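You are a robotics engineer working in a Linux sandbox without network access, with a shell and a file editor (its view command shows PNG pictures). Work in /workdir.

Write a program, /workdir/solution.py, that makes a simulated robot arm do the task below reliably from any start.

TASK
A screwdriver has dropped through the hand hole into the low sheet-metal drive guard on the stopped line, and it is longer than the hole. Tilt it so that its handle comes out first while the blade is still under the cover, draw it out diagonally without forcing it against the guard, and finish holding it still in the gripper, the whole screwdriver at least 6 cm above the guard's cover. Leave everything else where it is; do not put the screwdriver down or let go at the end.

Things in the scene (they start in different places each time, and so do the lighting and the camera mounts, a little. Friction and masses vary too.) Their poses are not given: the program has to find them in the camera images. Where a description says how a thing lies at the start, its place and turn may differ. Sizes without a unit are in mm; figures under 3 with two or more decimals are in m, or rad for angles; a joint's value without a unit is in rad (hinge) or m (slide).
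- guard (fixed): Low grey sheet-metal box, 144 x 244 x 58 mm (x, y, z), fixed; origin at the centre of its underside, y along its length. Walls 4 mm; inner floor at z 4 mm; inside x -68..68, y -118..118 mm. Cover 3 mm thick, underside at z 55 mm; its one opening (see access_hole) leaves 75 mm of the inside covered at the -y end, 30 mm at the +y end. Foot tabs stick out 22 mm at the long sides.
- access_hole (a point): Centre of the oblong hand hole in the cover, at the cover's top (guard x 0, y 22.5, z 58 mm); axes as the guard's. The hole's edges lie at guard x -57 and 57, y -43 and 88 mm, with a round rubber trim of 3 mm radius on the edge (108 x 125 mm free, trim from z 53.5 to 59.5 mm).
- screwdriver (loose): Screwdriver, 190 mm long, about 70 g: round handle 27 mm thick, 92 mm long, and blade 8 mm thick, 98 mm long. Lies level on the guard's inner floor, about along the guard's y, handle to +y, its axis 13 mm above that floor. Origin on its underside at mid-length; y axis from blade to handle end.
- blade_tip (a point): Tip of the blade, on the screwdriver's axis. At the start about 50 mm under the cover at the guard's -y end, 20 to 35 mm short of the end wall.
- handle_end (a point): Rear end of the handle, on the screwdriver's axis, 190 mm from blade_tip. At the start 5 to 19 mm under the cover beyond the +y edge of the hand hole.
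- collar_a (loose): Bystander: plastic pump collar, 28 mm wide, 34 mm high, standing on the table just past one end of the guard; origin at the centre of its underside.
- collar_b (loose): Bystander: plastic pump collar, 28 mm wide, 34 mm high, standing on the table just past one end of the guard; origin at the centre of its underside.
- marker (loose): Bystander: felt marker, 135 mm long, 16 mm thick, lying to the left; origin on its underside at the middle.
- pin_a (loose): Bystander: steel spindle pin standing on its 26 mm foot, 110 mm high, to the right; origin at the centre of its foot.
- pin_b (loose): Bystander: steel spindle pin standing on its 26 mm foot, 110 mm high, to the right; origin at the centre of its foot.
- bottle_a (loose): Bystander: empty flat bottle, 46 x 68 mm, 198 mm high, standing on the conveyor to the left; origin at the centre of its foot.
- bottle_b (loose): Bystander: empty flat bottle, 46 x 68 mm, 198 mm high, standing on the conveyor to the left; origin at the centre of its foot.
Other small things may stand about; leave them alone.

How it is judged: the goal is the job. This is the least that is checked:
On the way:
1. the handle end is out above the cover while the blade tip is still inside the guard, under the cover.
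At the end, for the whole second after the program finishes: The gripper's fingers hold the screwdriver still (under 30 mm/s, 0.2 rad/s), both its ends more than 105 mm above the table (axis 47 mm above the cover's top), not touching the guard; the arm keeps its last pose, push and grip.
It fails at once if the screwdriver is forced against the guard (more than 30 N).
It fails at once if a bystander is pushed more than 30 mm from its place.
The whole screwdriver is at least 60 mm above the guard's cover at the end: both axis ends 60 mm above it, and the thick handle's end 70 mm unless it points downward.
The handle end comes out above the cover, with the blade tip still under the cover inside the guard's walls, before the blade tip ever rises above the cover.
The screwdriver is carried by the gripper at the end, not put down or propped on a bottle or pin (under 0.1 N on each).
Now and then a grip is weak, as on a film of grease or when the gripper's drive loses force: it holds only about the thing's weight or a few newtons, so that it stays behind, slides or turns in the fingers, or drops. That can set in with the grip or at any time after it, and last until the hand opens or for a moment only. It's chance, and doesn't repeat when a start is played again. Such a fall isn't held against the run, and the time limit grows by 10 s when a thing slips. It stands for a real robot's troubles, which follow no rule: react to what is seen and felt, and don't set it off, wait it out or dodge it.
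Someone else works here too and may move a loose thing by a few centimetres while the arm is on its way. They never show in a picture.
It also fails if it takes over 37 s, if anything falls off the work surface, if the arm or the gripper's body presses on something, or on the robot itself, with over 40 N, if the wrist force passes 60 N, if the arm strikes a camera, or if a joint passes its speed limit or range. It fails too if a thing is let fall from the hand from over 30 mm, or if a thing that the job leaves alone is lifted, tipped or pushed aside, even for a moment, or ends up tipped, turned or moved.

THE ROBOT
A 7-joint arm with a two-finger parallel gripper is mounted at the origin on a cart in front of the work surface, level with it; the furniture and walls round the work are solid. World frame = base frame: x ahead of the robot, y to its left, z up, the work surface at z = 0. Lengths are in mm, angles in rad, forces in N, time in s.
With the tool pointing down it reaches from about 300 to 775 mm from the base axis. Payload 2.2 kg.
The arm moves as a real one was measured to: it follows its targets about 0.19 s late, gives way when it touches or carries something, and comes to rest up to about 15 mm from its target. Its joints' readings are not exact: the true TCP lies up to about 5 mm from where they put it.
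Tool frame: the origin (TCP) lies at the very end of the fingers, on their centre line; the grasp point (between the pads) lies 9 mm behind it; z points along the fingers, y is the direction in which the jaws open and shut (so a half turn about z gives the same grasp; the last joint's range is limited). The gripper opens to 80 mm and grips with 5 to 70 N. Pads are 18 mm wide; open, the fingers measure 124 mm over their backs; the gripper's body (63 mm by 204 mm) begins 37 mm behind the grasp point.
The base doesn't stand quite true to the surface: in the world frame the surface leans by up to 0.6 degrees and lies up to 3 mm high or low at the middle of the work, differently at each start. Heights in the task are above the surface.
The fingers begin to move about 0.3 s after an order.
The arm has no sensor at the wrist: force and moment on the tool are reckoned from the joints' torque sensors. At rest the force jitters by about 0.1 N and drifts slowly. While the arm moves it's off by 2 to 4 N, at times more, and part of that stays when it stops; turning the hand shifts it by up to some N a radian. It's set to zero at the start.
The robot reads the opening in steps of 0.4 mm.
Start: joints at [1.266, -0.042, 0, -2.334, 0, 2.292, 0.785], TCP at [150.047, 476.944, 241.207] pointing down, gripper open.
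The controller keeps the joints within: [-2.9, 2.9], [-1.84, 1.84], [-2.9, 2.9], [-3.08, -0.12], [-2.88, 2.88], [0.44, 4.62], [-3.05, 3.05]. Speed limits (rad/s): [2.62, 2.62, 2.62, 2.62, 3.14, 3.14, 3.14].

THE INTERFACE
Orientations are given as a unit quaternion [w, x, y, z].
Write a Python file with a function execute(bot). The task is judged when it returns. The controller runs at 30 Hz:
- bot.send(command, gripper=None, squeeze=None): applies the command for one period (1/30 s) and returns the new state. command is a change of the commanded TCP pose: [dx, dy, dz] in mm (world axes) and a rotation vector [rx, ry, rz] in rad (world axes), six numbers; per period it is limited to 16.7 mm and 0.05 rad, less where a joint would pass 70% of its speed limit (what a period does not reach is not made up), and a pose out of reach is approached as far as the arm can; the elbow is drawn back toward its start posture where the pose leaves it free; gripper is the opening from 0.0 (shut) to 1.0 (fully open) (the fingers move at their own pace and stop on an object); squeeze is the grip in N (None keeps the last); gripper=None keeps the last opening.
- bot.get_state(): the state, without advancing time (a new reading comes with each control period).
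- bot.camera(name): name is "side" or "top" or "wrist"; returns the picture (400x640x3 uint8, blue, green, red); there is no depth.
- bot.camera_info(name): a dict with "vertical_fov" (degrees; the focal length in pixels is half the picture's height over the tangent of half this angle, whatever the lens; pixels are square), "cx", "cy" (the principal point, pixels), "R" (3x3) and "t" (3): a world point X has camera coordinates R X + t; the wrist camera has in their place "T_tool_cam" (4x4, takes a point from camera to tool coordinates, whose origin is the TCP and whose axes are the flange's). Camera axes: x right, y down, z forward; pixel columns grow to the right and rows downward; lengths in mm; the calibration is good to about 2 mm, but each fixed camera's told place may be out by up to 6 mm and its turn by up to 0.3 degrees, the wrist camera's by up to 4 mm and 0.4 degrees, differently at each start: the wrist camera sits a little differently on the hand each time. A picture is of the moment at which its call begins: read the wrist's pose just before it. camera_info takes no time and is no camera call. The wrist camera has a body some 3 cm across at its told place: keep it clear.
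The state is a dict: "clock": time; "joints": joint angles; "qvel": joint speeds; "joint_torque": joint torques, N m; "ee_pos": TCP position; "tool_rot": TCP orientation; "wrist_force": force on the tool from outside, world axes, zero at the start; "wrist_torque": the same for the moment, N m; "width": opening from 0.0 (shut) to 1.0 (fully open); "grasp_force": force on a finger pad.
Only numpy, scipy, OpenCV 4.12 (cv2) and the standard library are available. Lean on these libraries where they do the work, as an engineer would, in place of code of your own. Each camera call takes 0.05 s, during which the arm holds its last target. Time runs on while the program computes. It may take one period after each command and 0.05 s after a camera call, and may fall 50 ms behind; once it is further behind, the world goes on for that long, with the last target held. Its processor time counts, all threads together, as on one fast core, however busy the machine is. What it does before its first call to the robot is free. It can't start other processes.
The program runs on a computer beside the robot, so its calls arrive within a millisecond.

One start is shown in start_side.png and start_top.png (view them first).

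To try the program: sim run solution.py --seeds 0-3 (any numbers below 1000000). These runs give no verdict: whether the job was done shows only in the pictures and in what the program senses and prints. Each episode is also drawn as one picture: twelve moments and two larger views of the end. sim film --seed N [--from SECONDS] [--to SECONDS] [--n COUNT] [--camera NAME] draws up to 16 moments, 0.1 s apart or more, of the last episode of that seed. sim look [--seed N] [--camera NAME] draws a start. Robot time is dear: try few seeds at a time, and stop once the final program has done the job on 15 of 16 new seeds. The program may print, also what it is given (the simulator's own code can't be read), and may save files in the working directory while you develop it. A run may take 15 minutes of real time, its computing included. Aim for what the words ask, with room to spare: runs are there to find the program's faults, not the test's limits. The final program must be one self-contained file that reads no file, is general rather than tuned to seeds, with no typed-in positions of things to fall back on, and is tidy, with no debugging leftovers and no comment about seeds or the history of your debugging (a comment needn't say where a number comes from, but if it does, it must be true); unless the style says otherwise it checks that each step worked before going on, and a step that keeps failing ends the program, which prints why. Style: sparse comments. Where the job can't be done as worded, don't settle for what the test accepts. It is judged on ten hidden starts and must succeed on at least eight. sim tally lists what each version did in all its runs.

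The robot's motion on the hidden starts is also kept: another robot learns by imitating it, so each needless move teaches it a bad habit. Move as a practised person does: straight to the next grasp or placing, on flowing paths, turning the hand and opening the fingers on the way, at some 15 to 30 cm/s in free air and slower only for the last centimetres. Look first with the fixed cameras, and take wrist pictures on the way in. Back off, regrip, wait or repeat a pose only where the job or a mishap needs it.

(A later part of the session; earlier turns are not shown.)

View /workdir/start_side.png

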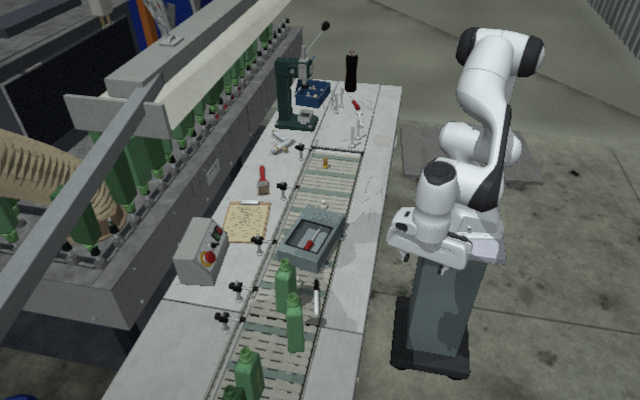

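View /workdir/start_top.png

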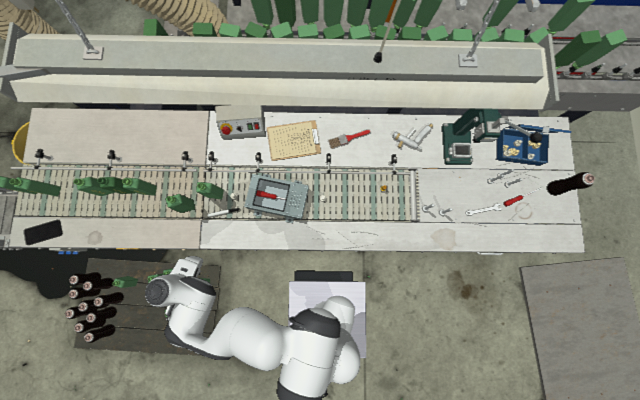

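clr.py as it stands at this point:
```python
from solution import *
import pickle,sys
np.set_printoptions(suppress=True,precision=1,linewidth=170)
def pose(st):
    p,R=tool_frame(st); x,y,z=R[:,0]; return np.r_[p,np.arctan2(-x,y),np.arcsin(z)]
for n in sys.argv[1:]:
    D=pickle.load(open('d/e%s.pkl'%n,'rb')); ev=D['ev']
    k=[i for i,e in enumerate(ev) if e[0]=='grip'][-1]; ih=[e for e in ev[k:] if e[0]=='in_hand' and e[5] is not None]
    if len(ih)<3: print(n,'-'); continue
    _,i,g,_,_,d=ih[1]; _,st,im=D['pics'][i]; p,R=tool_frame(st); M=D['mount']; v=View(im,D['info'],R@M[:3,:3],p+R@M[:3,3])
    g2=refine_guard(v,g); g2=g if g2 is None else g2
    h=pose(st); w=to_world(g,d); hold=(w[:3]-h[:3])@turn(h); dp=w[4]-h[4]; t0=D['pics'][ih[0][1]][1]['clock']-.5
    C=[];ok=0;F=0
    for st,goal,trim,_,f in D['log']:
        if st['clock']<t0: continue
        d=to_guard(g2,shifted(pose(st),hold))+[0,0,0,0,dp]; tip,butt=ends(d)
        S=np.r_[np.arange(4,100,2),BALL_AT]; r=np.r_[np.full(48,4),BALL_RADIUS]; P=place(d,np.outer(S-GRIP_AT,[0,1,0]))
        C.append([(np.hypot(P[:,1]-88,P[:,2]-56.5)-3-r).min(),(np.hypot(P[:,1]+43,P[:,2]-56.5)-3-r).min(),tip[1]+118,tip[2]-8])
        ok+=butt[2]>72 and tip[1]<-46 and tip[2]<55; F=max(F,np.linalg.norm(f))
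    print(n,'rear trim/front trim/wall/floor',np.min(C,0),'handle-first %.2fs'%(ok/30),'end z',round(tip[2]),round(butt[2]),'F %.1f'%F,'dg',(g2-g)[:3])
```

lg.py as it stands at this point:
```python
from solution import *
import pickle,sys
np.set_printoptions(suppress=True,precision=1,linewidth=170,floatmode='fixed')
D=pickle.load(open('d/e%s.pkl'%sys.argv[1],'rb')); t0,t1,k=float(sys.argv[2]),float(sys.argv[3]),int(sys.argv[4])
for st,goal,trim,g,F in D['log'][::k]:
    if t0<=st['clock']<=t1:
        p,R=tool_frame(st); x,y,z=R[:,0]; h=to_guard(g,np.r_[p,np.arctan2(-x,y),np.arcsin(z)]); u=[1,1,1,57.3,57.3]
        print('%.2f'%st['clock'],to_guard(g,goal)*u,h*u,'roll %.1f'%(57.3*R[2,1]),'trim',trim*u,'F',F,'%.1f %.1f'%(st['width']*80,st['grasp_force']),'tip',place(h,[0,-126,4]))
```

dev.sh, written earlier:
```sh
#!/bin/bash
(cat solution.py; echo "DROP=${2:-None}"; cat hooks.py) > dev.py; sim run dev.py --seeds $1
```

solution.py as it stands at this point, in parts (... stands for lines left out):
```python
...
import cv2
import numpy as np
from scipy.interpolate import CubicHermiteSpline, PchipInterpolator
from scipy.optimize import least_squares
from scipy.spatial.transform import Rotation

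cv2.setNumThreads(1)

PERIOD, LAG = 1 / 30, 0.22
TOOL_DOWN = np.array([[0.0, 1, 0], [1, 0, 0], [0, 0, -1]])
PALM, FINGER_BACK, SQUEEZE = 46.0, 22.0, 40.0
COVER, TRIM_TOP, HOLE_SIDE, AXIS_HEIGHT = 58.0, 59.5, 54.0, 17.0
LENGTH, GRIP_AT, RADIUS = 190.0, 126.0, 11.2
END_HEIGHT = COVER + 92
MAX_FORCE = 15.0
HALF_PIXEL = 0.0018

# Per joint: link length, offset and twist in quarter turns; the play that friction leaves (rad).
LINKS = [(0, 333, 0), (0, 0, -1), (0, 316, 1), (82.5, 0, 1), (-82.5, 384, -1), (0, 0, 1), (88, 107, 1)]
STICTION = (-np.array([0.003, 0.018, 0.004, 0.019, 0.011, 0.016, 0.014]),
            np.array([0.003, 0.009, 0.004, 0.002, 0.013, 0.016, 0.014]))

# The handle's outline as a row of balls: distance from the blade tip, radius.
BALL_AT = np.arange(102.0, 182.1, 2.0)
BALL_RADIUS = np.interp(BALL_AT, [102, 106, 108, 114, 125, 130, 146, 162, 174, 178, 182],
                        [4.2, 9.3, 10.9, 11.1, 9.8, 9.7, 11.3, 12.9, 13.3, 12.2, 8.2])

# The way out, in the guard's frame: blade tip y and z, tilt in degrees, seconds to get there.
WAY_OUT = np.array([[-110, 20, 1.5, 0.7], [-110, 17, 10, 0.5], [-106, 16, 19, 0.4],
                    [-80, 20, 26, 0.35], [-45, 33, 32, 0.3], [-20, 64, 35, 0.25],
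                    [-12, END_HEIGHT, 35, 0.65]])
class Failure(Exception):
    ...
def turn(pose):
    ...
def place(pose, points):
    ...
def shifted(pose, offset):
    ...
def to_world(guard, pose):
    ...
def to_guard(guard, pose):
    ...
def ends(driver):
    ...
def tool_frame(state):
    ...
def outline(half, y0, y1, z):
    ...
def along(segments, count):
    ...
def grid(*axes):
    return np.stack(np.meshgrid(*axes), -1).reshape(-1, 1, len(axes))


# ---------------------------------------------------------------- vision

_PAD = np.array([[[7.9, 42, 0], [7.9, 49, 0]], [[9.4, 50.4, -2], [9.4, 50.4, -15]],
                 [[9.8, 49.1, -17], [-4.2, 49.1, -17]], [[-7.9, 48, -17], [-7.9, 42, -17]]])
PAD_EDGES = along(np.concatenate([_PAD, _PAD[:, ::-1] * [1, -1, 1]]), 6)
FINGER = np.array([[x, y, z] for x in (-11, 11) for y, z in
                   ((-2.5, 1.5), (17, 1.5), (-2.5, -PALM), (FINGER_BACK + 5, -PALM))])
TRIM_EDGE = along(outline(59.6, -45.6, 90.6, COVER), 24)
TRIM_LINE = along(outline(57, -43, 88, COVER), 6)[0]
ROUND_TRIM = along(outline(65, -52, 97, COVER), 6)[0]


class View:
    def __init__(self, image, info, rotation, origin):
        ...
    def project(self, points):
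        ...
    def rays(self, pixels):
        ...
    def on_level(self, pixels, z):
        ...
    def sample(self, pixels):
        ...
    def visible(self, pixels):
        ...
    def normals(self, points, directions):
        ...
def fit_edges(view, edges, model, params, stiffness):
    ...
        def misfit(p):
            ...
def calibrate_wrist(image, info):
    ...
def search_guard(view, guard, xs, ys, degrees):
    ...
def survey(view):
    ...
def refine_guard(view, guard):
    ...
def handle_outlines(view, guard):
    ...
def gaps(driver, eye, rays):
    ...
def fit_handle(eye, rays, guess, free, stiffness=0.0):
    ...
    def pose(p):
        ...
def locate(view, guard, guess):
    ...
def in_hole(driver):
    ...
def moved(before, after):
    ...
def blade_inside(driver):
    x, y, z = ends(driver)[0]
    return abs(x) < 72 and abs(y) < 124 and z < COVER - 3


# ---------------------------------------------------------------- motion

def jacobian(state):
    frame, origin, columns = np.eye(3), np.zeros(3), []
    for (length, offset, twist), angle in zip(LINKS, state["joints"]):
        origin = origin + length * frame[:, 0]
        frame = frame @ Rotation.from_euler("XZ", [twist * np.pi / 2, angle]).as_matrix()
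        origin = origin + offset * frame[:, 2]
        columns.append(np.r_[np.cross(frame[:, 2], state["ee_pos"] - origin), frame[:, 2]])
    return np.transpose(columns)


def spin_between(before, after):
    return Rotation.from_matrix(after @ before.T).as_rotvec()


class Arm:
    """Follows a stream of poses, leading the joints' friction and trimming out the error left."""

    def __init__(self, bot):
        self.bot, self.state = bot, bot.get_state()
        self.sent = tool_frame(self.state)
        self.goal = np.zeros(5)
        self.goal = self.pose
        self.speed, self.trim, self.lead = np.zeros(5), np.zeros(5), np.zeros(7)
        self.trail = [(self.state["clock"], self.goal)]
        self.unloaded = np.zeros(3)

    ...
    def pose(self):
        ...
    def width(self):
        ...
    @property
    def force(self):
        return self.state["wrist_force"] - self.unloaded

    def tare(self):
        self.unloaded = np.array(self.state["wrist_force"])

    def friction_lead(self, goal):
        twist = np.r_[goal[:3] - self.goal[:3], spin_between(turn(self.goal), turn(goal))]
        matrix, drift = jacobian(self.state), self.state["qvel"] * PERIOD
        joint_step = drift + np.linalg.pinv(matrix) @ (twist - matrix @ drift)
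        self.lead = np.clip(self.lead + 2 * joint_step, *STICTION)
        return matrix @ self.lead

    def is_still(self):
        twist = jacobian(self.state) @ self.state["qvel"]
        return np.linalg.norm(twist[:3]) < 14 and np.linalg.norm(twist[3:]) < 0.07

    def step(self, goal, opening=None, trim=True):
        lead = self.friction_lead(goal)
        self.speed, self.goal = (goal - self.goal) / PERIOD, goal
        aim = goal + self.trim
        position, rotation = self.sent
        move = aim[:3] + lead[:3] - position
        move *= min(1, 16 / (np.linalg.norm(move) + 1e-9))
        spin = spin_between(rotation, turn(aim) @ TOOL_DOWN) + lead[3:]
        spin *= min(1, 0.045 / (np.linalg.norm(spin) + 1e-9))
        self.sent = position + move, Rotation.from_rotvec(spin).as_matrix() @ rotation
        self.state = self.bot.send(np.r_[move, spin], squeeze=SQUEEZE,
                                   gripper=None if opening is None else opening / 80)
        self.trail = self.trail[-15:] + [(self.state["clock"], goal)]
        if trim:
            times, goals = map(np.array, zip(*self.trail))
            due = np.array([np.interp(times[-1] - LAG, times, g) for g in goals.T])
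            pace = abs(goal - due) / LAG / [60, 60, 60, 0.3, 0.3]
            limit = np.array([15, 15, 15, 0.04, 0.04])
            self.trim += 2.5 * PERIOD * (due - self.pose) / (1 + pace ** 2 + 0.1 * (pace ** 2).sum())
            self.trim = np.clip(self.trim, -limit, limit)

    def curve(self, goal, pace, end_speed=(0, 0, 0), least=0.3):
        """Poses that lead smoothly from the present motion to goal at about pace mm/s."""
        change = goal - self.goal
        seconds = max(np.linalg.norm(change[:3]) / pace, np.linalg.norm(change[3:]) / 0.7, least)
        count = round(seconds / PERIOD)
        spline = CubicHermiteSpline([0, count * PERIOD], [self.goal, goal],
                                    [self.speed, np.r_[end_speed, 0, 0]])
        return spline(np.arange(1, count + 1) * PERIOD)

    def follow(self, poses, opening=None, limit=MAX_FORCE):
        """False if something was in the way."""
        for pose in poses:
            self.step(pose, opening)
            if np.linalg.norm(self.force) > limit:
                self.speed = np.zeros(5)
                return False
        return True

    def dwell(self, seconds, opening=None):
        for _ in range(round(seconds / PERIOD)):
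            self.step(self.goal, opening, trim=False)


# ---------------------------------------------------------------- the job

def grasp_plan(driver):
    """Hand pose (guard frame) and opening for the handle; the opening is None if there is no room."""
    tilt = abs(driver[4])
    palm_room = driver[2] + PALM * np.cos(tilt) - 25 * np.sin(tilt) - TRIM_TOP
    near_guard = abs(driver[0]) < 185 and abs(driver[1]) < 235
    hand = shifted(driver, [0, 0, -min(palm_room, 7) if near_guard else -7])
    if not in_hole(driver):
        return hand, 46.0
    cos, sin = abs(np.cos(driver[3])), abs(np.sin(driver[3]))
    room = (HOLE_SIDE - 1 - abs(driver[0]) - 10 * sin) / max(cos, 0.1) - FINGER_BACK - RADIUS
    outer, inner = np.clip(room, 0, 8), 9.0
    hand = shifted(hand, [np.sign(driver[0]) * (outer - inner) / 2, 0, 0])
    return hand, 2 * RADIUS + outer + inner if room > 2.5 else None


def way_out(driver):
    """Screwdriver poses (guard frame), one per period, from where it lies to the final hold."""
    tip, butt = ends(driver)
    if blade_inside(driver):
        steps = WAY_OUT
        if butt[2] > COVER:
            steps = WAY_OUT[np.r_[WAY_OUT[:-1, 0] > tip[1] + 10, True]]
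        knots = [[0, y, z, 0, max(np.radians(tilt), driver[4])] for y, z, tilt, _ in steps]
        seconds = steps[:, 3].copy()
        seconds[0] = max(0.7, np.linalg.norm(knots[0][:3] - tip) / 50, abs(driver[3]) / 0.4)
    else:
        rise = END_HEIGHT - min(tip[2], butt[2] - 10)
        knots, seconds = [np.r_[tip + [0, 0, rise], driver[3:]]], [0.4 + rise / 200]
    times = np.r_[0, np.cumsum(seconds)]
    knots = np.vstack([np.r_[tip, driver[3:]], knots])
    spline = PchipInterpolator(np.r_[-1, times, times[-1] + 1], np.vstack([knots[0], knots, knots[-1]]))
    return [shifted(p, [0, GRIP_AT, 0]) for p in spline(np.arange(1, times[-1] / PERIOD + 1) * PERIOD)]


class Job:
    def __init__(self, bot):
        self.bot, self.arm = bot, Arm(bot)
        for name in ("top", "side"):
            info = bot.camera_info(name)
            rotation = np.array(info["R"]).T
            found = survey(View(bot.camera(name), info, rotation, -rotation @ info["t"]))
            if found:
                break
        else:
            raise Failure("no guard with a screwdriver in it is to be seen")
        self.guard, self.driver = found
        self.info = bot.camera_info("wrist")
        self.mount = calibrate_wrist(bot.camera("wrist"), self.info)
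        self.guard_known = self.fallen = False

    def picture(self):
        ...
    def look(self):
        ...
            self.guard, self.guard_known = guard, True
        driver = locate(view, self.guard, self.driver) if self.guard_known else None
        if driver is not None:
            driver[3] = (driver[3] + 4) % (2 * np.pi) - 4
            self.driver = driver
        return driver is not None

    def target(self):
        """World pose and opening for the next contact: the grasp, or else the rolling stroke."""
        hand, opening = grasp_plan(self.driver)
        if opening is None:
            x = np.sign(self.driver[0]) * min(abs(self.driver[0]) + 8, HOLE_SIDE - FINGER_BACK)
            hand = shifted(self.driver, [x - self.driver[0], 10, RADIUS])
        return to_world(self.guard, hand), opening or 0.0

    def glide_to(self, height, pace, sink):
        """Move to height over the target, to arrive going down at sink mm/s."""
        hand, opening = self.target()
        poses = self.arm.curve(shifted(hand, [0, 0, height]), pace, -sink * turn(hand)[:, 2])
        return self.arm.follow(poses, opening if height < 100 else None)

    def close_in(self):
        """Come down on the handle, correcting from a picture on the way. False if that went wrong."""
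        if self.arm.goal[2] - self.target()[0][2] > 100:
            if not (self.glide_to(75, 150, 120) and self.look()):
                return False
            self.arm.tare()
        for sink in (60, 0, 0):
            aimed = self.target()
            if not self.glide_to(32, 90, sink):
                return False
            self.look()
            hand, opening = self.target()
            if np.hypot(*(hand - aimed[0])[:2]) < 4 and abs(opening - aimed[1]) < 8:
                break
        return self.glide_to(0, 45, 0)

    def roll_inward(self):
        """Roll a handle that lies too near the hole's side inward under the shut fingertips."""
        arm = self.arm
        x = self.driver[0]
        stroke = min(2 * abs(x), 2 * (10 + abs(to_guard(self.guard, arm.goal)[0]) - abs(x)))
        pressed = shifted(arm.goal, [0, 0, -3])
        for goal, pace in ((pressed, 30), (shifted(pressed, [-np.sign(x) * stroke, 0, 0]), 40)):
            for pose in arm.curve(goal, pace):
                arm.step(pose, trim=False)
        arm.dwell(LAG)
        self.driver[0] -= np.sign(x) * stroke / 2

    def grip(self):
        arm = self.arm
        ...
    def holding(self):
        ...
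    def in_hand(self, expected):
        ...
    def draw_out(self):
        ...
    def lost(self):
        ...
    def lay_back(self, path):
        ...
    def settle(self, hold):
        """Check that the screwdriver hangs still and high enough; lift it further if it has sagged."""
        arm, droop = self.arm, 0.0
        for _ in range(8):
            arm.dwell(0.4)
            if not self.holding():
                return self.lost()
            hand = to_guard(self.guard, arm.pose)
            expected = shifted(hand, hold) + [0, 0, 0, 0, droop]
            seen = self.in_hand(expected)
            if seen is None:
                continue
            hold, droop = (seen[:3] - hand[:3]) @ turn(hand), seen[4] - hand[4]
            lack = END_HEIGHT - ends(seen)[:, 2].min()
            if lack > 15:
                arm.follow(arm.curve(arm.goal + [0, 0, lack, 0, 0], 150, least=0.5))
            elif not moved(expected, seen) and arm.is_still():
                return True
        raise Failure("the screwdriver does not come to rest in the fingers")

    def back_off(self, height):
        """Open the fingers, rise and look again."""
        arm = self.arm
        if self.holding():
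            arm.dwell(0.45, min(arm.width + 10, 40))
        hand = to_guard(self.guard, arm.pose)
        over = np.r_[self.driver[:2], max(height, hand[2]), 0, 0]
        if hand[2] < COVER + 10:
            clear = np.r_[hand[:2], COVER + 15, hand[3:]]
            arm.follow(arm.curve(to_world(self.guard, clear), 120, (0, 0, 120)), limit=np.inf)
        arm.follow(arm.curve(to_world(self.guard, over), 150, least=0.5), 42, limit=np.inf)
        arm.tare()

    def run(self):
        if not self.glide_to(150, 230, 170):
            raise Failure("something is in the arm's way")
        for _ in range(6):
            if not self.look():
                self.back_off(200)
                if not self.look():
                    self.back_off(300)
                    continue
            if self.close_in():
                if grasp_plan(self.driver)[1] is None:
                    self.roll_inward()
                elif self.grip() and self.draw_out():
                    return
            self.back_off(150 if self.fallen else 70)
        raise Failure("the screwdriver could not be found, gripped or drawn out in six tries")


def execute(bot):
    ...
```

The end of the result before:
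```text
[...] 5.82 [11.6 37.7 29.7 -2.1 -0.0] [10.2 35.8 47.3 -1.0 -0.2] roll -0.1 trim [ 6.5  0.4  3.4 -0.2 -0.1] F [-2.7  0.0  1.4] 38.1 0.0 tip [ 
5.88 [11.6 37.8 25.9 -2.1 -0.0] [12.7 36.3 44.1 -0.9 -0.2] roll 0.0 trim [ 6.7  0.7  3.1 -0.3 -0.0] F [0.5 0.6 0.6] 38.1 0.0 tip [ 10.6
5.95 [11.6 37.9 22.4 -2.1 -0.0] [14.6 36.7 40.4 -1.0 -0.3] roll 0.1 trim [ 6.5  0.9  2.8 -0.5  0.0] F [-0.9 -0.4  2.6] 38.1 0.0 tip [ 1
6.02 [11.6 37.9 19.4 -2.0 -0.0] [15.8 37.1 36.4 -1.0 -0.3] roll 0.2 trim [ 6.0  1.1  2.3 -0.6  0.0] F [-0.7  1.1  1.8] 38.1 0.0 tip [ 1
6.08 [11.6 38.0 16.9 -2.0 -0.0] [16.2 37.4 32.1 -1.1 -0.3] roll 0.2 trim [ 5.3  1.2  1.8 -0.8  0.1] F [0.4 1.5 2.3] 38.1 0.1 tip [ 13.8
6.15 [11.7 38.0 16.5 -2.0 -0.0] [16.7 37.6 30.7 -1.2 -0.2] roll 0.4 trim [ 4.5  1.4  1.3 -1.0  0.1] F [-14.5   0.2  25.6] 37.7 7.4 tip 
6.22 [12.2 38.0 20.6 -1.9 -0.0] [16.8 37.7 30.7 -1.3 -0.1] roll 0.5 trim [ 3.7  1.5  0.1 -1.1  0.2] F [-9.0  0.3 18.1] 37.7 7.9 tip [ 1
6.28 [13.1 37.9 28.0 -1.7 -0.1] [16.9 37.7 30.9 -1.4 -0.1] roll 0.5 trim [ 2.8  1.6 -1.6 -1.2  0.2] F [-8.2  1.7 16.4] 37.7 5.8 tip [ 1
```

```bash
cd /workdir; python3 - <<'E'
s=open('solution.py').read()
def rep(a,b):
    global s
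    assert s.count(a)==1,a
    s=s.replace(a,b)
def cut(a,b,new=''):
    global s
    i=s.index(a); j=s.index(b,i); s=s[:i]+new+s[j:]
rep("1 / 30, 0.22","1 / 30, 0.24")
rep("46.0, 22.0, 40.0","46.0, 26.5, 40.0")
cut("# Per joint","# The handle's outline","""# Joint friction leaves the hand this far short (outward, upward) while it sinks and while it rises.
SHORT_SINKING, SHORT_RISING = np.array([4.0, -1.7]), np.array([-5.0, 4.0])

""")
cut("def jacobian","class Arm:")
cut("    def friction_lead","    def step(",'''    def friction_lead(self, goal):
        self.rising = np.clip(self.rising + (goal[2] - self.goal[2]) / 4, 0, 1)
        outward, up = SHORT_SINKING + self.rising * (SHORT_RISING - SHORT_SINKING)
        return np.r_[outward * goal[:2] / np.hypot(*goal[:2]), up, 0, 0]

    def is_still(self):
        (then, _, before), (now, _, after) = self.trail[-4], self.trail[-1]
        speed = (after - before) / (now - then)
        return np.linalg.norm(speed[:3]) < 18 and np.linalg.norm(speed[3:]) < 0.08

''')
rep("self.speed, self.trim, self.lead = np.zeros(5), np.zeros(5), np.zeros(7)","self.speed, self.trim, self.error = np.zeros((3, 5))\n        self.rising = 0.4")
rep("""[(self.state["clock"], self.goal)]""","""[(self.state["clock"], self.goal, self.goal)]""")
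cut("    def step(","    def curve(",'''    def step(self, goal, opening=None, trim=True):
        aim = goal + self.friction_lead(goal) + self.trim + 0.5 * self.error
        self.speed, self.goal = (goal - self.goal) / PERIOD, goal
        position, rotation = self.sent
        move = aim[:3] - position
        move *= min(1, 16 / (np.linalg.norm(move) + 1e-9))
        spin = Rotation.from_matrix(turn(aim) @ TOOL_DOWN @ rotation.T).as_rotvec()
        spin *= min(1, 0.045 / (np.linalg.norm(spin) + 1e-9))
        self.sent = position + move, Rotation.from_rotvec(spin).as_matrix() @ rotation
        self.state = self.bot.send(np.r_[move, spin], squeeze=SQUEEZE,
                                   gripper=None if opening is None else opening / 80)
        self.trail = self.trail[-15:] + [(self.state["clock"], goal, self.pose)]
        times, goals, poses = map(np.array, zip(*self.trail))
        due = np.array([np.interp(times[-1] - LAG, times, g) for g in goals.T])
        pace = ((goal - due) / LAG / [60, 60, 60, 0.3, 0.3]) ** 2
        error = (due - poses[-1]) / (1 + pace + 0.1 * pace.sum())
        self.error += 0.4 * (error * trim - self.error)
        if trim:
            limit = np.array([12, 12, 12, 0.04, 0.04])
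            self.trim = np.clip(self.trim + 2.2 * PERIOD * error, -limit, limit)

''')
rep("PAD_EDGES = along(np.concatenate([_PAD, _PAD[:, ::-1] * [1, -1, 1]]), 6)","PAD_EDGES = along(np.concatenate([_PAD, _PAD[:, ::-1] * [1, -1, 1]]) - [0, 0.9, 0], 6)")
rep("(FINGER_BACK + 5, -PALM)","(FINGER_BACK + 1, -PALM)")
cut("def grasp_plan","def way_out",'''def grasp_plan(driver):
    """Hand pose (guard frame) for the grasp, and the openings above and beside the handle.

    The fingers thicken toward the palm, so near the hole's side they must narrow as they go down,
    easing the handle inward. None if even that leaves no room.
    """
    tilt = abs(driver[4])
    palm_room = driver[2] + PALM * np.cos(tilt) - 25 * np.sin(tilt) - TRIM_TOP
    near_guard = abs(driver[0]) < 185 and abs(driver[1]) < 235
    hand = shifted(driver, [0, 0, -min(palm_room, 7) if near_guard else -7])
    if not in_hole(driver):
        return hand, 46.0, 46.0
    cos, sin = abs(np.cos(driver[3])), abs(np.sin(driver[3]))
    room = (HOLE_SIDE - abs(driver[0]) - 10 * sin) / max(cos, 0.1) - FINGER_BACK - RADIUS
    if room < -0.5:
        return None
    outer, inner = min(room - 3, 7), 7.0
    extra = np.clip(4 - outer, 0, 4)
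    hand = shifted(hand, [np.sign(driver[0]) * (outer - inner) / 2, 0, 0])
    opening = 2 * RADIUS + outer + inner
    return hand, opening + 2 * extra, opening


''')
cut("    def target(","    def roll_inward",'''    def target(self):
        """World pose and openings for the next contact: the grasp, or else the rolling stroke."""
        plan = grasp_plan(self.driver)
        if plan is None:
            x = np.sign(self.driver[0]) * min(abs(self.driver[0]) + 7, ROLL_REACH)
            plan = shifted(self.driver, [x - self.driver[0], 10, RADIUS]), 0.0, 0.0
        return to_world(self.guard, plan[0] + [self.nudge, 0, 0, 0, 0]), *plan[1:]

    def glide_to(self, height, pace, sink):
        """Move to height over the target, to arrive going down at sink mm/s. False if blocked."""
        arm = self.arm
        hand, wide, narrow = self.target()
        for pose in arm.curve(shifted(hand, [0, 0, height]), pace, -sink * turn(hand)[:, 2]):
            above = pose[2] - hand[2]
            arm.step(pose, None if above > 150 else wide if above > 13 else narrow)
            if np.linalg.norm(arm.force) > MAX_FORCE or arm.state["grasp_force"] > 4:
                self.nudge += 1.5 * np.sign(arm.force @ turn(self.guard)[:, 0])
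                arm.halt()
                return False
        return True

    def close_in(self):
        """Come down on the handle, correcting from pictures on the way. False if that went wrong."""
        if self.arm.goal[2] - self.target()[0][2] > 100:
            if not (self.glide_to(75, 150, 120) and self.look()):
                return False
            self.arm.tare()
        for sink in (60, 0, 0, 0):
            aimed = self.target()[1]
            if not self.glide_to(32, 90, sink):
                return False
            self.look()
            hand, opening, _ = self.target()
            aside, ahead, _ = (self.arm.pose[:3] - hand[:3]) @ turn(hand)
            if abs(aside) < 3.5 and abs(ahead) < 8 and abs(opening - aimed) < 8:
                break
        return self.glide_to(0, 42, 0)

''')
rep("grasp_plan(self.driver)[1] is None","grasp_plan(self.driver) is None")
rep("""        stroke = min(2 * abs(x), 2 * (10 + abs(to_guard(self.guard, arm.goal)[0]) - abs(x)))""","""        stroke = 2 * (9 + abs(to_guard(self.guard, arm.goal)[0]) - abs(x))""")
rep("MAX_FORCE = 15.0\n","ROLL_REACH = 32.0\nMAX_FORCE = 15.0\n")
rep("self.guard_known = self.fallen = False\n","self.guard_known = self.fallen = False\n        self.nudge = 0.0\n")
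rep("""                self.speed = np.zeros(5)
                return False
        return True
""","""                self.halt()
                return False
        return True

    def halt(self):
        self.goal, self.speed = self.pose, np.zeros(5)
""")
rep("""        hand = to_guard(self.guard, arm.pose)
        over = np.r_[self.driver[:2], max(height, hand[2]), 0, 0]
        if hand[2] < COVER + 10:
            clear = np.r_[hand[:2], COVER + 15, hand[3:]]
            arm.follow(arm.curve(to_world(self.guard, clear), 120, (0, 0, 120)), limit=np.inf)
        arm.follow(arm.curve(to_world(self.guard, over), 150, least=0.5), 42, limit=np.inf)
        arm.tare()
""","""        hand = to_guard(self.guard, arm.pose)
        over = np.r_[np.clip(self.driver[0], -8, 8), self.driver[1], max(height, hand[2]), 0, 0]
        trim = arm.trim.copy()
        if hand[2] < COVER and height > COVER + 30:
            clear = np.r_[hand[:2], COVER + 10, hand[3:]]
            arm.follow(arm.curve(to_world(self.guard, clear), 120, (0, 0, 150)), limit=np.inf)
        for pose in arm.curve(to_world(self.guard, over), 150, least=0.55):
            arm.step(pose, 38, trim=False)
        arm.tare()
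""".replace("        trim = arm.trim.copy()\n",""))
open('solution.py','w').write(s)
E
./dev.sh 6-6 | cut -c1-175;./dev.sh 8-8 | cut -c1-175; ./dev.sh 53-53 | cut -c1-175; python3 clr.py 11 12 13; python3 lg.py 11 2.5 6.5 3 | cut -c1-150;  python3 lg.py 13 3.5 8.5 3 | cut -c1-150
```

```text
seed 6: ran (9.87 s)
  peaks (forces smoothed over 0.04 s; joint_speed as a share of its limit): {'wrist_N': 4.47, 'joint_speed': 0.28}
  printed:
    2.57 look True hand [ -1.4   47.31 192.58   0.19   0.16] g [437.04 -35.71   4.45  -0.09   0.  ] d [12.82 36.94 17.   -1.96  0.  ] cpu 0.037
    3.08 look True hand [  9.9   36.56 119.65  -0.88  -0.15] g [437.57 -32.61   5.08  -0.09   0.  ] d [12.7  37.5  17.   -2.12  0.  ] cpu 0.015
    3.60 look True hand [ 7.59 34.62 63.45 -2.07 -0.23] g [438.27 -30.86   5.2   -0.09   0.  ] d [12.91 38.12 17.   -2.05  0.  ] cpu 0.016
    4.42 close_in True hand [ 9.35 37.46 18.86 -2.08 -0.08] w 30.0 gf 0.1 F [-1.29 -0.67  0.42]
    4.85 grip True hand [11.05 38.36 14.78 -2.3   0.33] w 21.9 gf 39.6 F [-2.25  0.25  1.47]
    5.68 in_hand  hand [-1.79 16.56 17.92 -0.62  1.16] diff [ 0.03  2.14 -0.13 -1.2  -0.49] ends [3.53 2.61] cpu 0.012
    6.40 in_hand  hand [-2.51 11.11 38.03 -0.07 11.34] diff [-0.13  2.07  0.14 -1.45  0.01] ends [3.89 2.52] cpu 0.013
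    8.52 in_hand  hand [  1.85  91.91 222.5    0.53  35.15] diff [-0.18  2.02  1.25 -2.16  0.66] ends [4.97 3.01] cpu 0.011
    8.52 settle True hand [  1.85  91.91 222.5    0.53  35.15] w 21.9 gf 39.5 F [-0.2   1.63  1.92]
    8.52 draw_out True hand [  1.85  91.91 222.5    0.53  35.15] 
    holding the screwdriver above the guard
    saved 11
seed 6 drawn, picture: /workdir/pics/film_17_6.png
1 run
seed 8: ran (9.23 s)
  peaks (forces smoothed over 0.04 s; joint_speed as a share of its limit): {'wrist_N': 4.31, 'joint_speed': 0.35}
  printed:
    1.87 look True hand [ -9.19  42.97 193.82  -2.1   -0.64] g [503.22 251.88   1.63   0.23   0.  ] d [ 9.83 34.23 17.   -1.32  0.  ] cpu 0.027
    2.42 look True hand [  6.01  34.92 115.79  -0.84  -0.46] g [501.95 254.35   2.08   0.23   0.  ] d [ 9.9  34.41 17.   -1.58  0.  ] cpu 0.017
    2.93 look True hand [ 7.95 32.81 63.2  -1.42 -0.2 ] g [501.6  255.8    2.31   0.23   0.  ] d [ 9.98 34.77 17.   -1.35  0.  ] cpu 0.012
    3.75 close_in True hand [ 7.97 35.26 19.   -1.46  0.23] w 32.5 gf 0.0 F [-0.52 -2.22 -0.39]
    4.22 grip True hand [ 9.04 36.63 15.23 -1.57  0.64] w 22.2 gf 39.9 F [-3.01 -2.1   0.13]
    5.05 in_hand  hand [ 0.42 17.91 18.84 -0.6   1.2 ] diff [-0.17  3.21 -2.03  0.42 -1.5 ] ends [3.51 4.96] cpu 0.012
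    5.77 in_hand  hand [ 1.45 14.13 39.83 -0.04 11.82] diff [-0.18  4.   -0.91  0.33 -0.91] ends [3.79 4.64] cpu 0.013
    7.88 in_hand  hand [  0.05  90.38 221.2    0.68  34.69] diff [-0.01  4.06  1.26  0.13 -0.19] ends [4.15 4.31] cpu 0.009
    7.88 settle True hand [  0.05  90.38 221.2    0.68  34.69] w 21.2 gf 39.1 F [-0.47 -2.42 -5.33]
    7.88 draw_out True hand [  0.05  90.38 221.2    0.68  34.69] 
    holding the screwdriver above the guard
    saved 12
seed 8 drawn, picture: /workdir/pics/film_18_8.png
1 run
seed 53: ran (12.45 s)
  peaks (forces smoothed over 0.04 s; joint_speed as a share of its limit): {'wrist_N': 2.13, 'joint_speed': 0.37}
  printed:
    1.93 look True hand [-37.52  53.35 208.01  -2.26   0.46] g [439.28 117.48   3.98   0.35   0.  ] d [-26.96  27.12  17.    -2.92   0.  ] cpu 0.023
    2.45 look True hand [-32.67  38.11 136.43  -1.8    0.08] g [438.64 120.18   3.71   0.35   0.  ] d [-26.93  27.21  17.    -2.83   0.  ] cpu 0.014
    2.97 look True hand [-35.01  35.73  78.63  -2.97  -0.06] g [438.57 122.09   3.73   0.35   0.  ] d [-26.9   26.58  17.    -2.78   0.  ] cpu 0.013
    3.78 close_in True hand [-32.09  36.3   33.42  -2.75  -0.14] w 0.4 gf 0.0 F [-1.71 -0.32 -1.83]
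    4.98 roll_inward None hand [-0.84 34.23 28.44 -2.3   0.2 ] w 0.4 gf 1.1 F [-2.15 -0.59 -0.06]
    5.52 back_off None hand [-2.01 30.33 49.73 -0.35  0.14] 
    5.52 look True hand [-2.13 30.13 48.68 -0.4   0.14] g [438.64 122.33   4.77   0.35   0.  ] d [-16.03  27.73  17.    -4.65   0.  ] cpu 0.014
    5.87 look True hand [-4.85 26.64 65.41 -1.45  0.36] g [438.6  121.98   4.57   0.35   0.  ] d [-13.51  27.14  17.    -4.97   0.  ] cpu 0.013
    6.22 look True hand [-13.66  25.87  44.68  -4.07  -0.15] g [438.82 122.37   4.63   0.35   0.  ] d [-14.65  27.9   17.    -4.88   0.  ] cpu 0.014
    7.03 close_in True hand [-11.01  26.92  21.7   -4.8   -0.1 ] w 34.2 gf 0.1 F [1.93 1.57 3.  ]
    7.43 grip True hand [-9.8  27.1  13.6  -4.85 -0.03] w 22.2 gf 40.0 F [-0.55 -0.67  1.71]
    8.27 in_hand  hand [-3.41 16.49 17.67 -1.14  1.05] diff [ 0.49  2.37  0.86  0.87 -0.97] ends [4.49 2.45] cpu 0.014
    8.98 in_hand  hand [-1.   11.69 37.86 -0.17 11.37] diff [-0.    0.94  0.16  0.02  0.66] ends [1.77 1.18] cpu 0.009
    11.10 in_hand  hand [  3.15  91.97 221.15   0.59  35.  ] diff [0.01 0.74 0.56 0.2  0.53] ends [1.51 1.13] cpu 0.007
    11.10 settle True hand [  3.15  91.97 221.15   0.59  35.  ] w 22.2 gf 40.0 F [ 0.82 -0.87  2.38]
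    11.10 draw_out True hand [  3.15  91.97 221.15   0.59  35.  ] 
    holding the screwdriver above the guard
    saved 13
seed 53 drawn, picture: /workdir/pics/film_19_53.png
1 run
11 rear trim/front trim/wall/floor [9.7 9.8 6.8 6.9] handle-first 0.73s end z 152 262 F 4.9 dg [0.3 0.2 0.4]
12 rear trim/front trim/wall/floor [ 6.5 10.2  9.6  6.4] handle-first 0.67s end z 151 257 F 8.6 dg [-0.3  0.5  1. ]
13 rear trim/front trim/wall/floor [ 9.7 11.9  7.3  6.1] handle-first 0.70s end z 150 261 F 4.9 dg [-0.  -0.4  0.7]
2.65 [ 11.9  36.5 153.5   0.4  -0.0] [  3.2  42.5 180.8   0.3   0.1] roll 0.4 trim [-3.5  2.1  0.1  0.5 -0.4] F [-1.5 -0.1  0.9] 80.1 0.0 tip [  3.9 -
2.75 [ 11.7  36.3 137.0  -0.1  -0.0] [  6.0  39.0 166.9   0.4  -0.2] roll 0.2 trim [-2.8  1.9  0.2  0.5 -0.4] F [-2.6 -0.9  2.6] 80.1 0.0 tip [  6.8 -
2.85 [ 10.9  36.5 121.1  -0.8  -0.0] [  7.9  38.9 153.9   0.3  -0.2] roll 0.2 trim [-2.1  1.6  0.3  0.5 -0.3] F [-2.7  0.4  2.3] 79.7 0.0 tip [  8.5 -
2.95 [ 10.0  36.8 106.1  -1.5  -0.0] [  9.4  39.6 140.1  -0.1  -0.1] roll 0.2 trim [-1.7  1.2  0.3  0.5 -0.3] F [-1.7 -0.3  2.9] 72.3 0.0 tip [  9.2 -
3.05 [ 9.4 37.0 92.6 -1.9 -0.0] [ 10.1  39.8 125.3  -0.6  -0.1] roll 0.1 trim [-1.4  0.7  0.4  0.5 -0.3] F [-2.3  1.0  0.9] 62.8 0.0 tip [  8.7 -86.2 
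3.20 [ 9.1 34.1 80.0 -2.1  0.0] [  9.2  35.9 102.6  -1.3  -0.3] roll -0.0 trim [-1.4  0.3  0.5  0.5 -0.3] F [0.2 0.4 0.3] 48.0 0.0 tip [  6.3 -90.0 10
3.30 [ 9.1 35.0 69.3 -2.1  0.0] [ 7.9 34.9 90.7 -1.6 -0.5] roll -0.2 trim [-1.2 -0.0  0.6  0.5 -0.2] F [-0.4 -0.7  0.4] 39.2 0.0 tip [  4.5 -91.0  95.
3.40 [ 9.2 36.2 60.1 -2.1  0.0] [ 7.4 34.9 81.0 -1.8 -0.4] roll -0.2 trim [-1.0 -0.2  0.6  0.4 -0.1] F [-0.1 -0.5  0.5] 37.4 0.0 tip [  3.5 -91.0  86.
3.50 [ 9.3 37.2 52.1 -2.1  0.0] [ 7.6 35.6 72.0 -1.9 -0.3] roll -0.2 trim [-0.7 -0.4  0.7  0.3 -0.0] F [0.2 0.7 1.1] 37.0 0.0 tip [  3.3 -90.3  76.6]
3.60 [ 9.3 37.6 45.5 -2.1  0.0] [ 8.1 36.4 63.6 -2.0 -0.2] roll -0.3 trim [-0.5 -0.6  0.8  0.3  0.0] F [-0.5 -0.3  0.6] 37.0 0.0 tip [  3.7 -89.5  68.
3.75 [ 8.9 36.0 39.2 -2.2 -0.0] [ 8.3 35.3 52.4 -2.1 -0.3] roll -0.4 trim [-0.3 -0.7  0.7  0.3  0.1] F [-2.2  2.4  1.9] 37.0 0.0 tip [  3.7 -90.6  57.
3.85 [ 9.0 36.4 33.2 -2.2 -0.0] [ 8.8 35.4 46.9 -2.1 -0.3] roll -0.4 trim [-0.2 -0.6  0.6  0.3  0.1] F [ 0.1 -0.4  0.1] 37.0 0.0 tip [  4.2 -90.5  51.
3.95 [ 9.1 36.8 27.7 -2.1 -0.0] [ 9.2 35.9 41.6 -2.1 -0.2] roll -0.4 trim [-0.3 -0.6  0.5  0.2  0.2] F [-1.1  2.5 -0.0] 37.0 0.0 tip [  4.6 -90.0  46.
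4.05 [ 9.2 37.3 22.7 -2.1 -0.0] [ 9.2 36.5 36.1 -2.1 -0.2] roll -0.4 trim [-0.3 -0.6  0.4  0.2  0.2] F [-0.7  0.4  1.8] 37.4 0.0 tip [  4.6 -89.4  40.
4.15 [ 9.3 37.7 18.6 -2.1 -0.0] [ 9.1 36.8 30.6 -2.1 -0.1] roll -0.4 trim [-0.4 -0.6  0.4  0.2  0.3] F [-0.5  1.5  1.2] 37.4 0.0 tip [  4.5 -89.1  35.
4.25 [ 9.4 38.0 15.6 -2.1 -0.0] [ 9.0 37.0 25.6 -2.1 -0.2] roll -0.4 trim [-0.4 -0.7  0.2  0.2  0.3] F [0.1 0.8 0.3] 37.4 0.0 tip [  4.5 -88.9  29.9]
4.35 [ 9.4 38.2 13.9 -2.1 -0.0] [ 9.2 37.2 21.3 -2.1 -0.1] roll -0.5 trim [-0.3 -0.6  0.1  0.2  0.3] F [-0.9  0.7  0.4] 31.8 0.0 tip [  4.6 -88.7  25.
4.45 [ 9.4 38.2 13.5 -2.0  0.0] [ 9.6 37.6 17.9 -2.1 -0.1] roll -0.5 trim [-0.3 -0.6 -0.2  0.2  0.3] F [-1.3 -0.7  0.4] 29.6 0.2 tip [  5.0 -88.3  22.
4.55 [ 9.4 38.2 13.5 -2.0  0.0] [10.4 37.9 16.0 -2.1  0.0] roll -0.4 trim [-0.3 -0.6 -0.2  0.2  0.3] F [-0.8 -1.3  0.7] 29.6 0.1 tip [  5.7 -88.1  19.
4.65 [ 9.4 38.2 13.5 -2.0  0.0] [10.8 38.0 15.0 -2.2  0.1] roll -0.5 trim [-0.3 -0.6 -0.2  0.2  0.3] F [-1.8 -1.0  1.2] 29.6 0.0 tip [  5.9 -87.9  18.
4.75 [ 9.4 38.2 13.5 -2.0  0.0] [10.8 38.2 14.8 -2.2  0.2] roll -0.5 trim [-0.3 -0.6 -0.2  0.2  0.3] F [-2.1 -0.8  0.1] 28.2 0.1 tip [  5.8 -87.7  18.
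4.85 [ 9.4 38.2 13.5 -2.0  0.0] [11.0 38.4 14.8 -2.3  0.3] roll -0.5 trim [-0.3 -0.6 -0.2  0.2  0.3] F [-2.3  0.1  1.0] 21.9 39.6 tip [  6.0 -87.6  18
4.95 [ 8.9 37.0 13.8 -1.9  0.0] [11.2 38.4 14.7 -2.2  0.4] roll -0.5 trim [-0.3 -0.6 -0.2  0.2  0.3] F [-3.0  0.1  2.4] 21.9 39.6 tip [  6.3 -87.6  17
5.05 [ 7.6 33.9 14.6 -1.6  0.1] [11.4 38.3 14.7 -2.1  0.4] roll -0.4 trim [-0.3 -0.6 -0.2  0.2  0.3] F [-4.6  0.7  4.8] 21.9 39.7 tip [  6.9 -87.7  17
5.15 [ 5.7 29.6 15.8 -1.2  0.3] [11.8 37.8 14.7 -1.9  0.5] roll -0.4 trim [-0.3 -0.6 -0.2  0.2  0.3] F [-2.7  1.3  3.4] 21.9 39.6 tip [  7.6 -88.1  17
5.25 [ 3.7 24.9 17.2 -0.8  0.5] [11.8 35.7 14.7 -1.9  0.5] roll -0.4 trim [-0.7 -0.6 -0.3  0.2  0.3] F [-2.4  2.2  1.9] 21.9 39.6 tip [  7.7 -90.2  17
5.35 [ 1.9 20.6 18.7 -0.4  0.8] [ 9.5 31.1 14.8 -1.7  0.5] roll -0.5 trim [-1.4 -0.6 -0.3  0.2  0.2] F [-0.6  2.2  2.3] 21.9 39.6 tip [  5.6 -94.9  17
5.45 [ 0.5 17.4 20.0 -0.1  1.1] [ 4.6 24.9 14.8 -1.5  0.5] roll -0.7 trim [-1.7 -0.4 -0.1  0.3  0.2] F [ 1.6  2.3 -0.3] 21.9 39.5 tip [   1.4 -101.1  
5.55 [ 0.0 16.2 21.1  0.0  1.5] [ 0.1 19.8 15.4 -1.1  0.7] roll -0.9 trim [-1.5 -0.1  0.3  0.4  0.2] F [-0.6  1.3 -1.1] 21.9 39.5 tip [  -2.3 -106.2  
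5.65 [ 0.0 16.1 22.6  0.0  2.3] [-1.8 16.9 17.1 -0.7  1.0] roll -0.8 trim [-0.9  0.3  0.9  0.5  0.2] F [ 1.9  1.6 -0.8] 21.9 39.5 tip [  -3.4 -109.1  
5.80 [-0.0 16.0 25.4  0.0  3.8] [-0.3 17.0 21.0 -0.1  1.8] roll -0.4 trim [-0.5  0.4  1.2  0.6  0.1] F [-3.0  2.1 -1.9] 21.9 39.5 tip [  -0.4 -109.1  
5.90 [-0.0 15.7 28.8  0.0  5.8] [ 1.1 17.3 23.2  0.3  2.4] roll -0.2 trim [-0.5  0.2  1.2  0.6  0.1] F [ 0.5  0.9 -3.5] 21.9 39.5 tip [   1.7 -108.7  
6.00 [ 0.0 15.2 32.7  0.0  7.9] [ 1.4 17.7 25.0  0.3  3.6] roll 0.1 trim [-0.8 -0.0  1.2  0.5  0.1] F [-1.4  2.5 -3.6] 21.9 39.5 tip [   2.1 -108.3   
6.10 [ 0.0 14.6 36.7  0.0 10.0] [ 1.1 16.8 26.9  0.2  5.4] roll 0.3 trim [-1.1 -0.3  1.1  0.5  0.1] F [-0.2  2.3 -2.1] 21.9 39.5 tip [   1.5 -109.0   
6.20 [ 0.0 14.1 40.9  0.0 12.1] [ 0.2 14.6 29.6  0.1  7.3] roll 0.3 trim [-1.2 -0.4  1.2  0.4  0.1] F [ 0.7  0.6 -1.7] 21.9 39.5 tip [   0.4 -110.9   
6.30 [ 0.0 13.8 45.6  0.0 14.4] [-0.9 12.2 33.4 -0.0  9.2] roll 0.1 trim [-1.2 -0.1  1.4  0.4  0.1] F [-0.8  0.6 -1.2] 21.9 39.5 tip [  -1.0 -112.8   
6.40 [-0.0 13.8 50.4  0.0 16.8] [-2.5 11.1 38.0 -0.1 11.3] roll -0.0 trim [-0.9  0.4  1.6  0.4  0.0] F [-1.9  1.0 -2.9] 21.9 39.5 tip [  -2.7 -113.2  
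3.52 [-31.7  36.6  33.3  -2.8  -0.0] [-32.2  36.3  45.5  -2.8  -0.1] roll -0.3 trim [-0.9 -0.4  0.3  0.2  0.2] F [-0.8 -0.7 -0.3] 0.4 0.0 tip [-38.2 -
3.62 [-31.6  36.7  30.3  -2.8  -0.0] [-32.3  36.3  40.3  -2.7  -0.1] roll -0.4 trim [-0.9 -0.4  0.1  0.2  0.2] F [-0.4  0.1 -1.9] 0.4 0.0 tip [-38.3 -
3.72 [-31.5  36.8  28.6  -2.8  -0.0] [-32.2  36.3  35.9  -2.7  -0.1] roll -0.4 trim [-0.8 -0.3 -0.0  0.2  0.2] F [ 0.3 -0.1 -1.3] 0.4 0.0 tip [-38.3 -
3.82 [-31.5  36.8  28.0  -2.8   0.0] [-32.0  36.3  32.4  -2.8  -0.1] roll -0.5 trim [-0.7 -0.2 -0.2  0.2  0.3] F [-1.7 -0.3 -1.8] 0.4 0.0 tip [-38.0 -
3.92 [-31.5  36.8  26.8  -2.8   0.0] [-31.6  36.4  30.1  -2.8  -0.1] roll -0.5 trim [-0.7 -0.2 -0.2  0.2  0.3] F [ 0.4 -1.0 -1.1] 0.4 0.0 tip [-37.7 -
4.02 [-31.5  36.8  25.5  -2.8   0.0] [-31.0  36.5  29.0  -2.8  -0.0] roll -0.5 trim [-0.7 -0.2 -0.2  0.2  0.3] F [ 0.1  0.0 -1.3] 0.4 0.1 tip [-37.2 -
4.12 [-31.3  36.8  25.1  -2.8  -0.0] [-30.6  36.5  28.3  -2.9   0.1] roll -0.5 trim [-0.7 -0.2 -0.2  0.2  0.3] F [ 0.1 -0.6 -1.4] 0.4 0.2 tip [-36.9 -
4.22 [-28.7  36.7  25.0  -2.8  -0.0] [-30.2  36.6  27.9  -2.9   0.1] roll -0.4 trim [-0.7 -0.2 -0.2  0.2  0.3] F [ 1.3 -1.1 -0.4] 0.4 0.9 tip [-36.7 -
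4.32 [-23.8  36.4  24.9  -2.8  -0.0] [-29.3  36.5  28.1  -3.0   0.2] roll -0.3 trim [-0.7 -0.2 -0.2  0.2  0.3] F [-0.5 -0.9 -0.4] 0.4 0.3 tip [-35.9 -
4.42 [-17.9  36.2  25.0  -2.8  -0.0] [-26.8  36.4  28.2  -3.1   0.3] roll -0.2 trim [-0.7 -0.2 -0.2  0.2  0.3] F [-1.2 -0.9 -2.0] 0.4 0.4 tip [-33.6 -
4.52 [-12.0  35.9  25.1  -2.8  -0.0] [-22.1  36.2  28.6  -3.1   0.3] roll 0.1 trim [-0.7 -0.2 -0.2  0.2  0.3] F [-2.6 -0.7 -3.3] 0.4 0.0 tip [-28.9 -8
4.62 [-7.1 35.6 25.1 -2.8 -0.0] [-16.2  35.8  28.6  -2.9   0.3] roll 0.5 trim [-0.7 -0.2 -0.2  0.2  0.3] F [-0.5 -1.3 -2.4] 0.4 0.1 tip [-22.6 -90.1  
4.72 [-4.5 35.5 25.2 -2.8 -0.0] [-10.2  35.3  28.5  -2.7   0.3] roll 0.8 trim [-0.7 -0.2 -0.2  0.2  0.3] F [ 1.1 -1.3 -1.9] 0.4 0.0 tip [-16.2 -90.6  
4.82 [-4.3 35.5 25.2 -2.8 -0.0] [-5.2 34.7 28.1 -2.5  0.2] roll 1.1 trim [-0.7 -0.2 -0.2  0.2  0.3] F [-0.1 -1.1 -2.1] 0.4 1.9 tip [-10.8 -91.2  31.7]
4.92 [-4.3 35.5 25.2 -2.8 -0.0] [-1.8 34.2 28.5 -2.4  0.2] roll 1.3 trim [-0.7 -0.2 -0.2  0.2  0.3] F [-1.4 -0.9 -1.3] 0.4 0.5 tip [ -7.0 -91.7  32.0]
5.02 [-4.4 35.4 25.7 -2.7 -0.0] [-0.6 34.2 28.5 -2.3  0.2] roll 1.4 trim [-0.7 -0.2 -0.2  0.2  0.3] F [-2.2 -0.6 -0.1] 0.4 0.7 tip [ -5.5 -91.7  32.1]
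5.12 [-4.9 34.1 32.2 -2.3 -0.0] [-0.4 34.1 28.5 -2.2  0.2] roll 1.4 trim [-0.7 -0.2 -0.2  0.2  0.3] F [-2.2 -0.9 -1.3] 0.4 1.0 tip [ -5.3 -91.8  32.1]
5.22 [-5.8 31.9 43.4 -1.6 -0.0] [-0.9 34.0 28.8 -2.0  0.1] roll 1.2 trim [-0.7 -0.2 -0.2  0.2  0.3] F [-1.8 -0.9 -1.5] 0.4 0.0 tip [ -5.3 -91.9  32.6]
5.32 [-6.8 29.4 55.8 -0.9 -0.0] [-2.2 33.5 31.4 -1.5  0.0] roll 0.9 trim [-0.7 -0.2 -0.2  0.2  0.3] F [-2.0 -1.2 -3.9] 1.4 0.0 tip [ -5.4 -92.5  35.3]
5.42 [-7.7 27.4 65.9 -0.3 -0.0] [-2.4 32.3 38.7 -0.9  0.1] roll 0.7 trim [-0.7 -0.2 -0.2  0.2  0.3] F [ 0.0  0.8 -4.3] 9.5 0.0 tip [ -4.3 -93.7  42.5]
5.52 [-8.0 26.6 70.0  0.0  0.0] [-2.0 30.3 49.7 -0.3  0.1] roll 0.6 trim [-0.7 -0.2 -0.2  0.2  0.3] F [-1.4 -0.9 -5.2] 19.4 0.0 tip [ -2.8 -95.7  53.4
5.67 [-8.9 26.5 64.9 -1.2  0.0] [-2.2 27.7 64.1 -0.0  0.3] roll 0.9 trim [-1.4 -0.5 -0.1  0.1  0.2] F [0.5 1.9 1.6] 34.2 0.0 tip [ -2.3 -98.3  67.4]
5.77 [-10.2  27.0  54.6  -3.4   0.0] [-2.7 26.8 68.0 -0.3  0.4] roll 1.1 trim [-2.4 -1.1  0.2  0.1  0.2] F [0.0 3.8 1.1] 37.4 0.0 tip [ -3.3 -99.2  71
5.87 [-10.8  27.3  45.5  -4.6   0.0] [-5.0 26.3 65.2 -1.5  0.4] roll 0.7 trim [-3.2 -1.4  0.3  0.2  0.1] F [1.7 2.6 2.1] 38.1 0.0 tip [ -8.2 -99.7  68
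6.02 [-10.5  27.5  42.4  -4.9  -0.0] [-10.0  25.8  55.1  -3.1   0.1] roll -0.1 trim [-3.6 -1.4  0.3  0.2  0.0] F [0.5 0.6 4.1] 34.2 0.0 tip [ -16.8 -1
6.12 [-9.9 27.0 43.9 -5.0 -0.0] [-11.9  25.7  48.6  -3.5  -0.1] roll -0.4 trim [-3.6 -1.0 -0.1  0.0  0.0] F [-0.1  1.0  0.5] 33.9 0.0 tip [ -19.7 -100
6.22 [-9.6 26.8 45.5 -5.0  0.0] [-13.3  26.2  44.7  -4.1  -0.1] roll -0.6 trim [-3.4 -0.5 -0.6 -0.2  0.1] F [0.8 1.5 2.1] 33.9 0.0 tip [-22.2 -99.5  4
6.37 [-9.8 26.5 44.5 -5.0  0.0] [-13.9  26.6  44.2  -4.7  -0.1] roll -0.6 trim [-2.8 -0.1 -0.9 -0.3  0.1] F [1.2 1.1 2.3] 36.3 0.0 tip [-24.2 -99.0  4
6.47 [-9.8 26.6 40.8 -5.0  0.0] [-13.8  26.8  44.2  -4.8  -0.1] roll -0.6 trim [-2.0  0.2 -0.8 -0.4  0.1] F [1.0 1.1 3.3] 36.3 0.0 tip [-24.4 -98.8  4
6.57 [-9.8 26.7 35.4 -4.9  0.0] [-12.2  26.8  44.4  -4.9   0.0] roll -0.5 trim [-1.3  0.4 -0.6 -0.4  0.1] F [ 0.6 -0.2  2.3] 36.3 0.0 tip [-22.9 -98.8
6.67 [-9.9 27.0 29.1 -4.9  0.0] [-9.9 26.5 43.1 -4.9  0.1] roll -0.4 trim [-0.9  0.4 -0.5 -0.4  0.1] F [-1.4  0.9  2.0] 35.6 0.0 tip [-20.7 -99.0  46.
6.77 [-10.0  27.2  22.8  -4.9   0.0] [-8.9 26.2 39.1 -5.0  0.1] roll -0.3 trim [-1.0  0.5 -0.6 -0.4  0.1] F [-0.8  0.0  2.7] 35.3 0.0 tip [-19.8 -99.3
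6.87 [-10.1  27.4  17.6  -4.9   0.0] [-9.3 26.3 33.0 -4.9 -0.0] roll -0.2 trim [-1.2  0.5 -0.7 -0.4  0.1] F [ 0.7 -0.6  3.5] 35.3 0.0 tip [-20.2 -99.3
6.97 [-10.1  27.5  14.2  -4.9   0.0] [-10.5  26.6  25.9  -4.9  -0.1] roll -0.3 trim [-1.3  0.6 -0.9 -0.4  0.1] F [0.6 0.2 2.8] 35.3 0.0 tip [-21.2 -98
7.07 [-10.1  27.5  13.5  -4.9  -0.0] [-11.1  27.1  19.9  -4.8  -0.1] roll -0.4 trim [-1.1  0.7 -0.9 -0.4  0.1] F [1.9 1.6 3.0] 32.1 0.0 tip [-21.6 -98
7.17 [-10.1  27.5  13.5  -4.9  -0.0] [-11.2  27.3  15.7  -4.8  -0.1] roll -0.5 trim [-1.1  0.7 -0.9 -0.4  0.1] F [-0.0  0.2  3.2] 27.9 0.1 tip [-21.7 
7.27 [-10.1  27.5  13.5  -4.9  -0.0] [-10.7  27.3  13.8  -4.8  -0.1] roll -0.6 trim [-1.1  0.7 -0.9 -0.4  0.1] F [-0.0  0.6  2.6] 27.5 0.0 tip [-21.2 
7.37 [-10.1  27.5  13.5  -4.9  -0.0] [-10.0  27.1  13.5  -4.8  -0.1] roll -0.6 trim [-1.1  0.7 -0.9 -0.4  0.1] F [0.6 0.2 2.1] 26.1 0.0 tip [-20.6 -98
7.47 [-10.1  27.4  13.5  -4.8   0.0] [-9.8 27.1 13.6 -4.9 -0.0] roll -0.5 trim [-1.1  0.7 -0.9 -0.4  0.1] F [-0.6 -0.7  1.7] 22.2 40.0 tip [-20.4 -98.
7.57 [-9.2 26.4 13.9 -4.4  0.1] [-9.8 27.1 13.6 -4.9  0.0] roll -0.5 trim [-1.1  0.7 -0.9 -0.4  0.1] F [-0.5  0.1  2.4] 22.2 40.0 tip [-20.5 -98.4  17
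7.67 [-7.5 24.5 14.7 -3.6  0.2] [-9.7 27.1 13.6 -4.9  0.1] roll -0.5 trim [-1.1  0.7 -0.9 -0.4  0.1] F [-0.1 -0.4  3.1] 22.2 40.0 tip [-20.4 -98.5  17
7.77 [-5.4 22.1 15.7 -2.6  0.4] [-9.6 26.7 13.6 -4.7  0.1] roll -0.5 trim [-1.1  0.7 -0.9 -0.4  0.1] F [0.1 0.1 1.4] 22.2 40.0 tip [-20.0 -98.8  17.4]
7.87 [-3.3 19.6 16.9 -1.6  0.6] [-9.3 25.7 13.7 -4.4  0.2] roll -0.5 trim [-1.1  0.8 -0.9 -0.4  0.1] F [1.1 2.4 0.9] 22.2 40.0 tip [ -19.0 -100.0   17
7.97 [-1.4 17.4 18.1 -0.7  0.9] [-8.9 23.6 13.8 -3.7  0.3] roll -0.5 trim [-0.8  0.8 -0.7 -0.3  0.1] F [-0.9  1.2  1.5] 22.2 40.0 tip [ -16.9 -102.2  
8.07 [-0.3 16.0 19.3 -0.1  1.2] [-8.0 20.9 14.5 -2.7  0.5] roll -0.4 trim [-0.3  0.9 -0.4 -0.2  0.1] F [-1.1  3.0  2.0] 22.2 40.0 tip [ -14.0 -104.9  
8.17 [-0.0 15.7 20.3  0.0  1.7] [-6.0 18.4 15.9 -1.8  0.8] roll -0.1 trim [ 0.4  1.1  0.0 -0.1  0.1] F [-1.7  1.8 -0.0] 22.2 40.0 tip [ -10.0 -107.6  
8.27 [ 0.0 15.6 22.2  0.0  2.8] [-3.4 16.5 17.7 -1.1  1.1] roll 0.2 trim [1.2 1.4 0.3 0.1 0.1] F [-0.0  0.8  1.7] 22.2 40.0 tip [  -5.9 -109.5   19.4]
8.42 [ 0.0 15.5 25.2  0.0  4.5] [-0.6 15.8 19.9 -0.2  1.7] roll 0.7 trim [1.5 1.5 0.5 0.2 0.1] F [-1.2  0.8  0.1] 22.2 40.0 tip [  -1.0 -110.3   20.3]
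```

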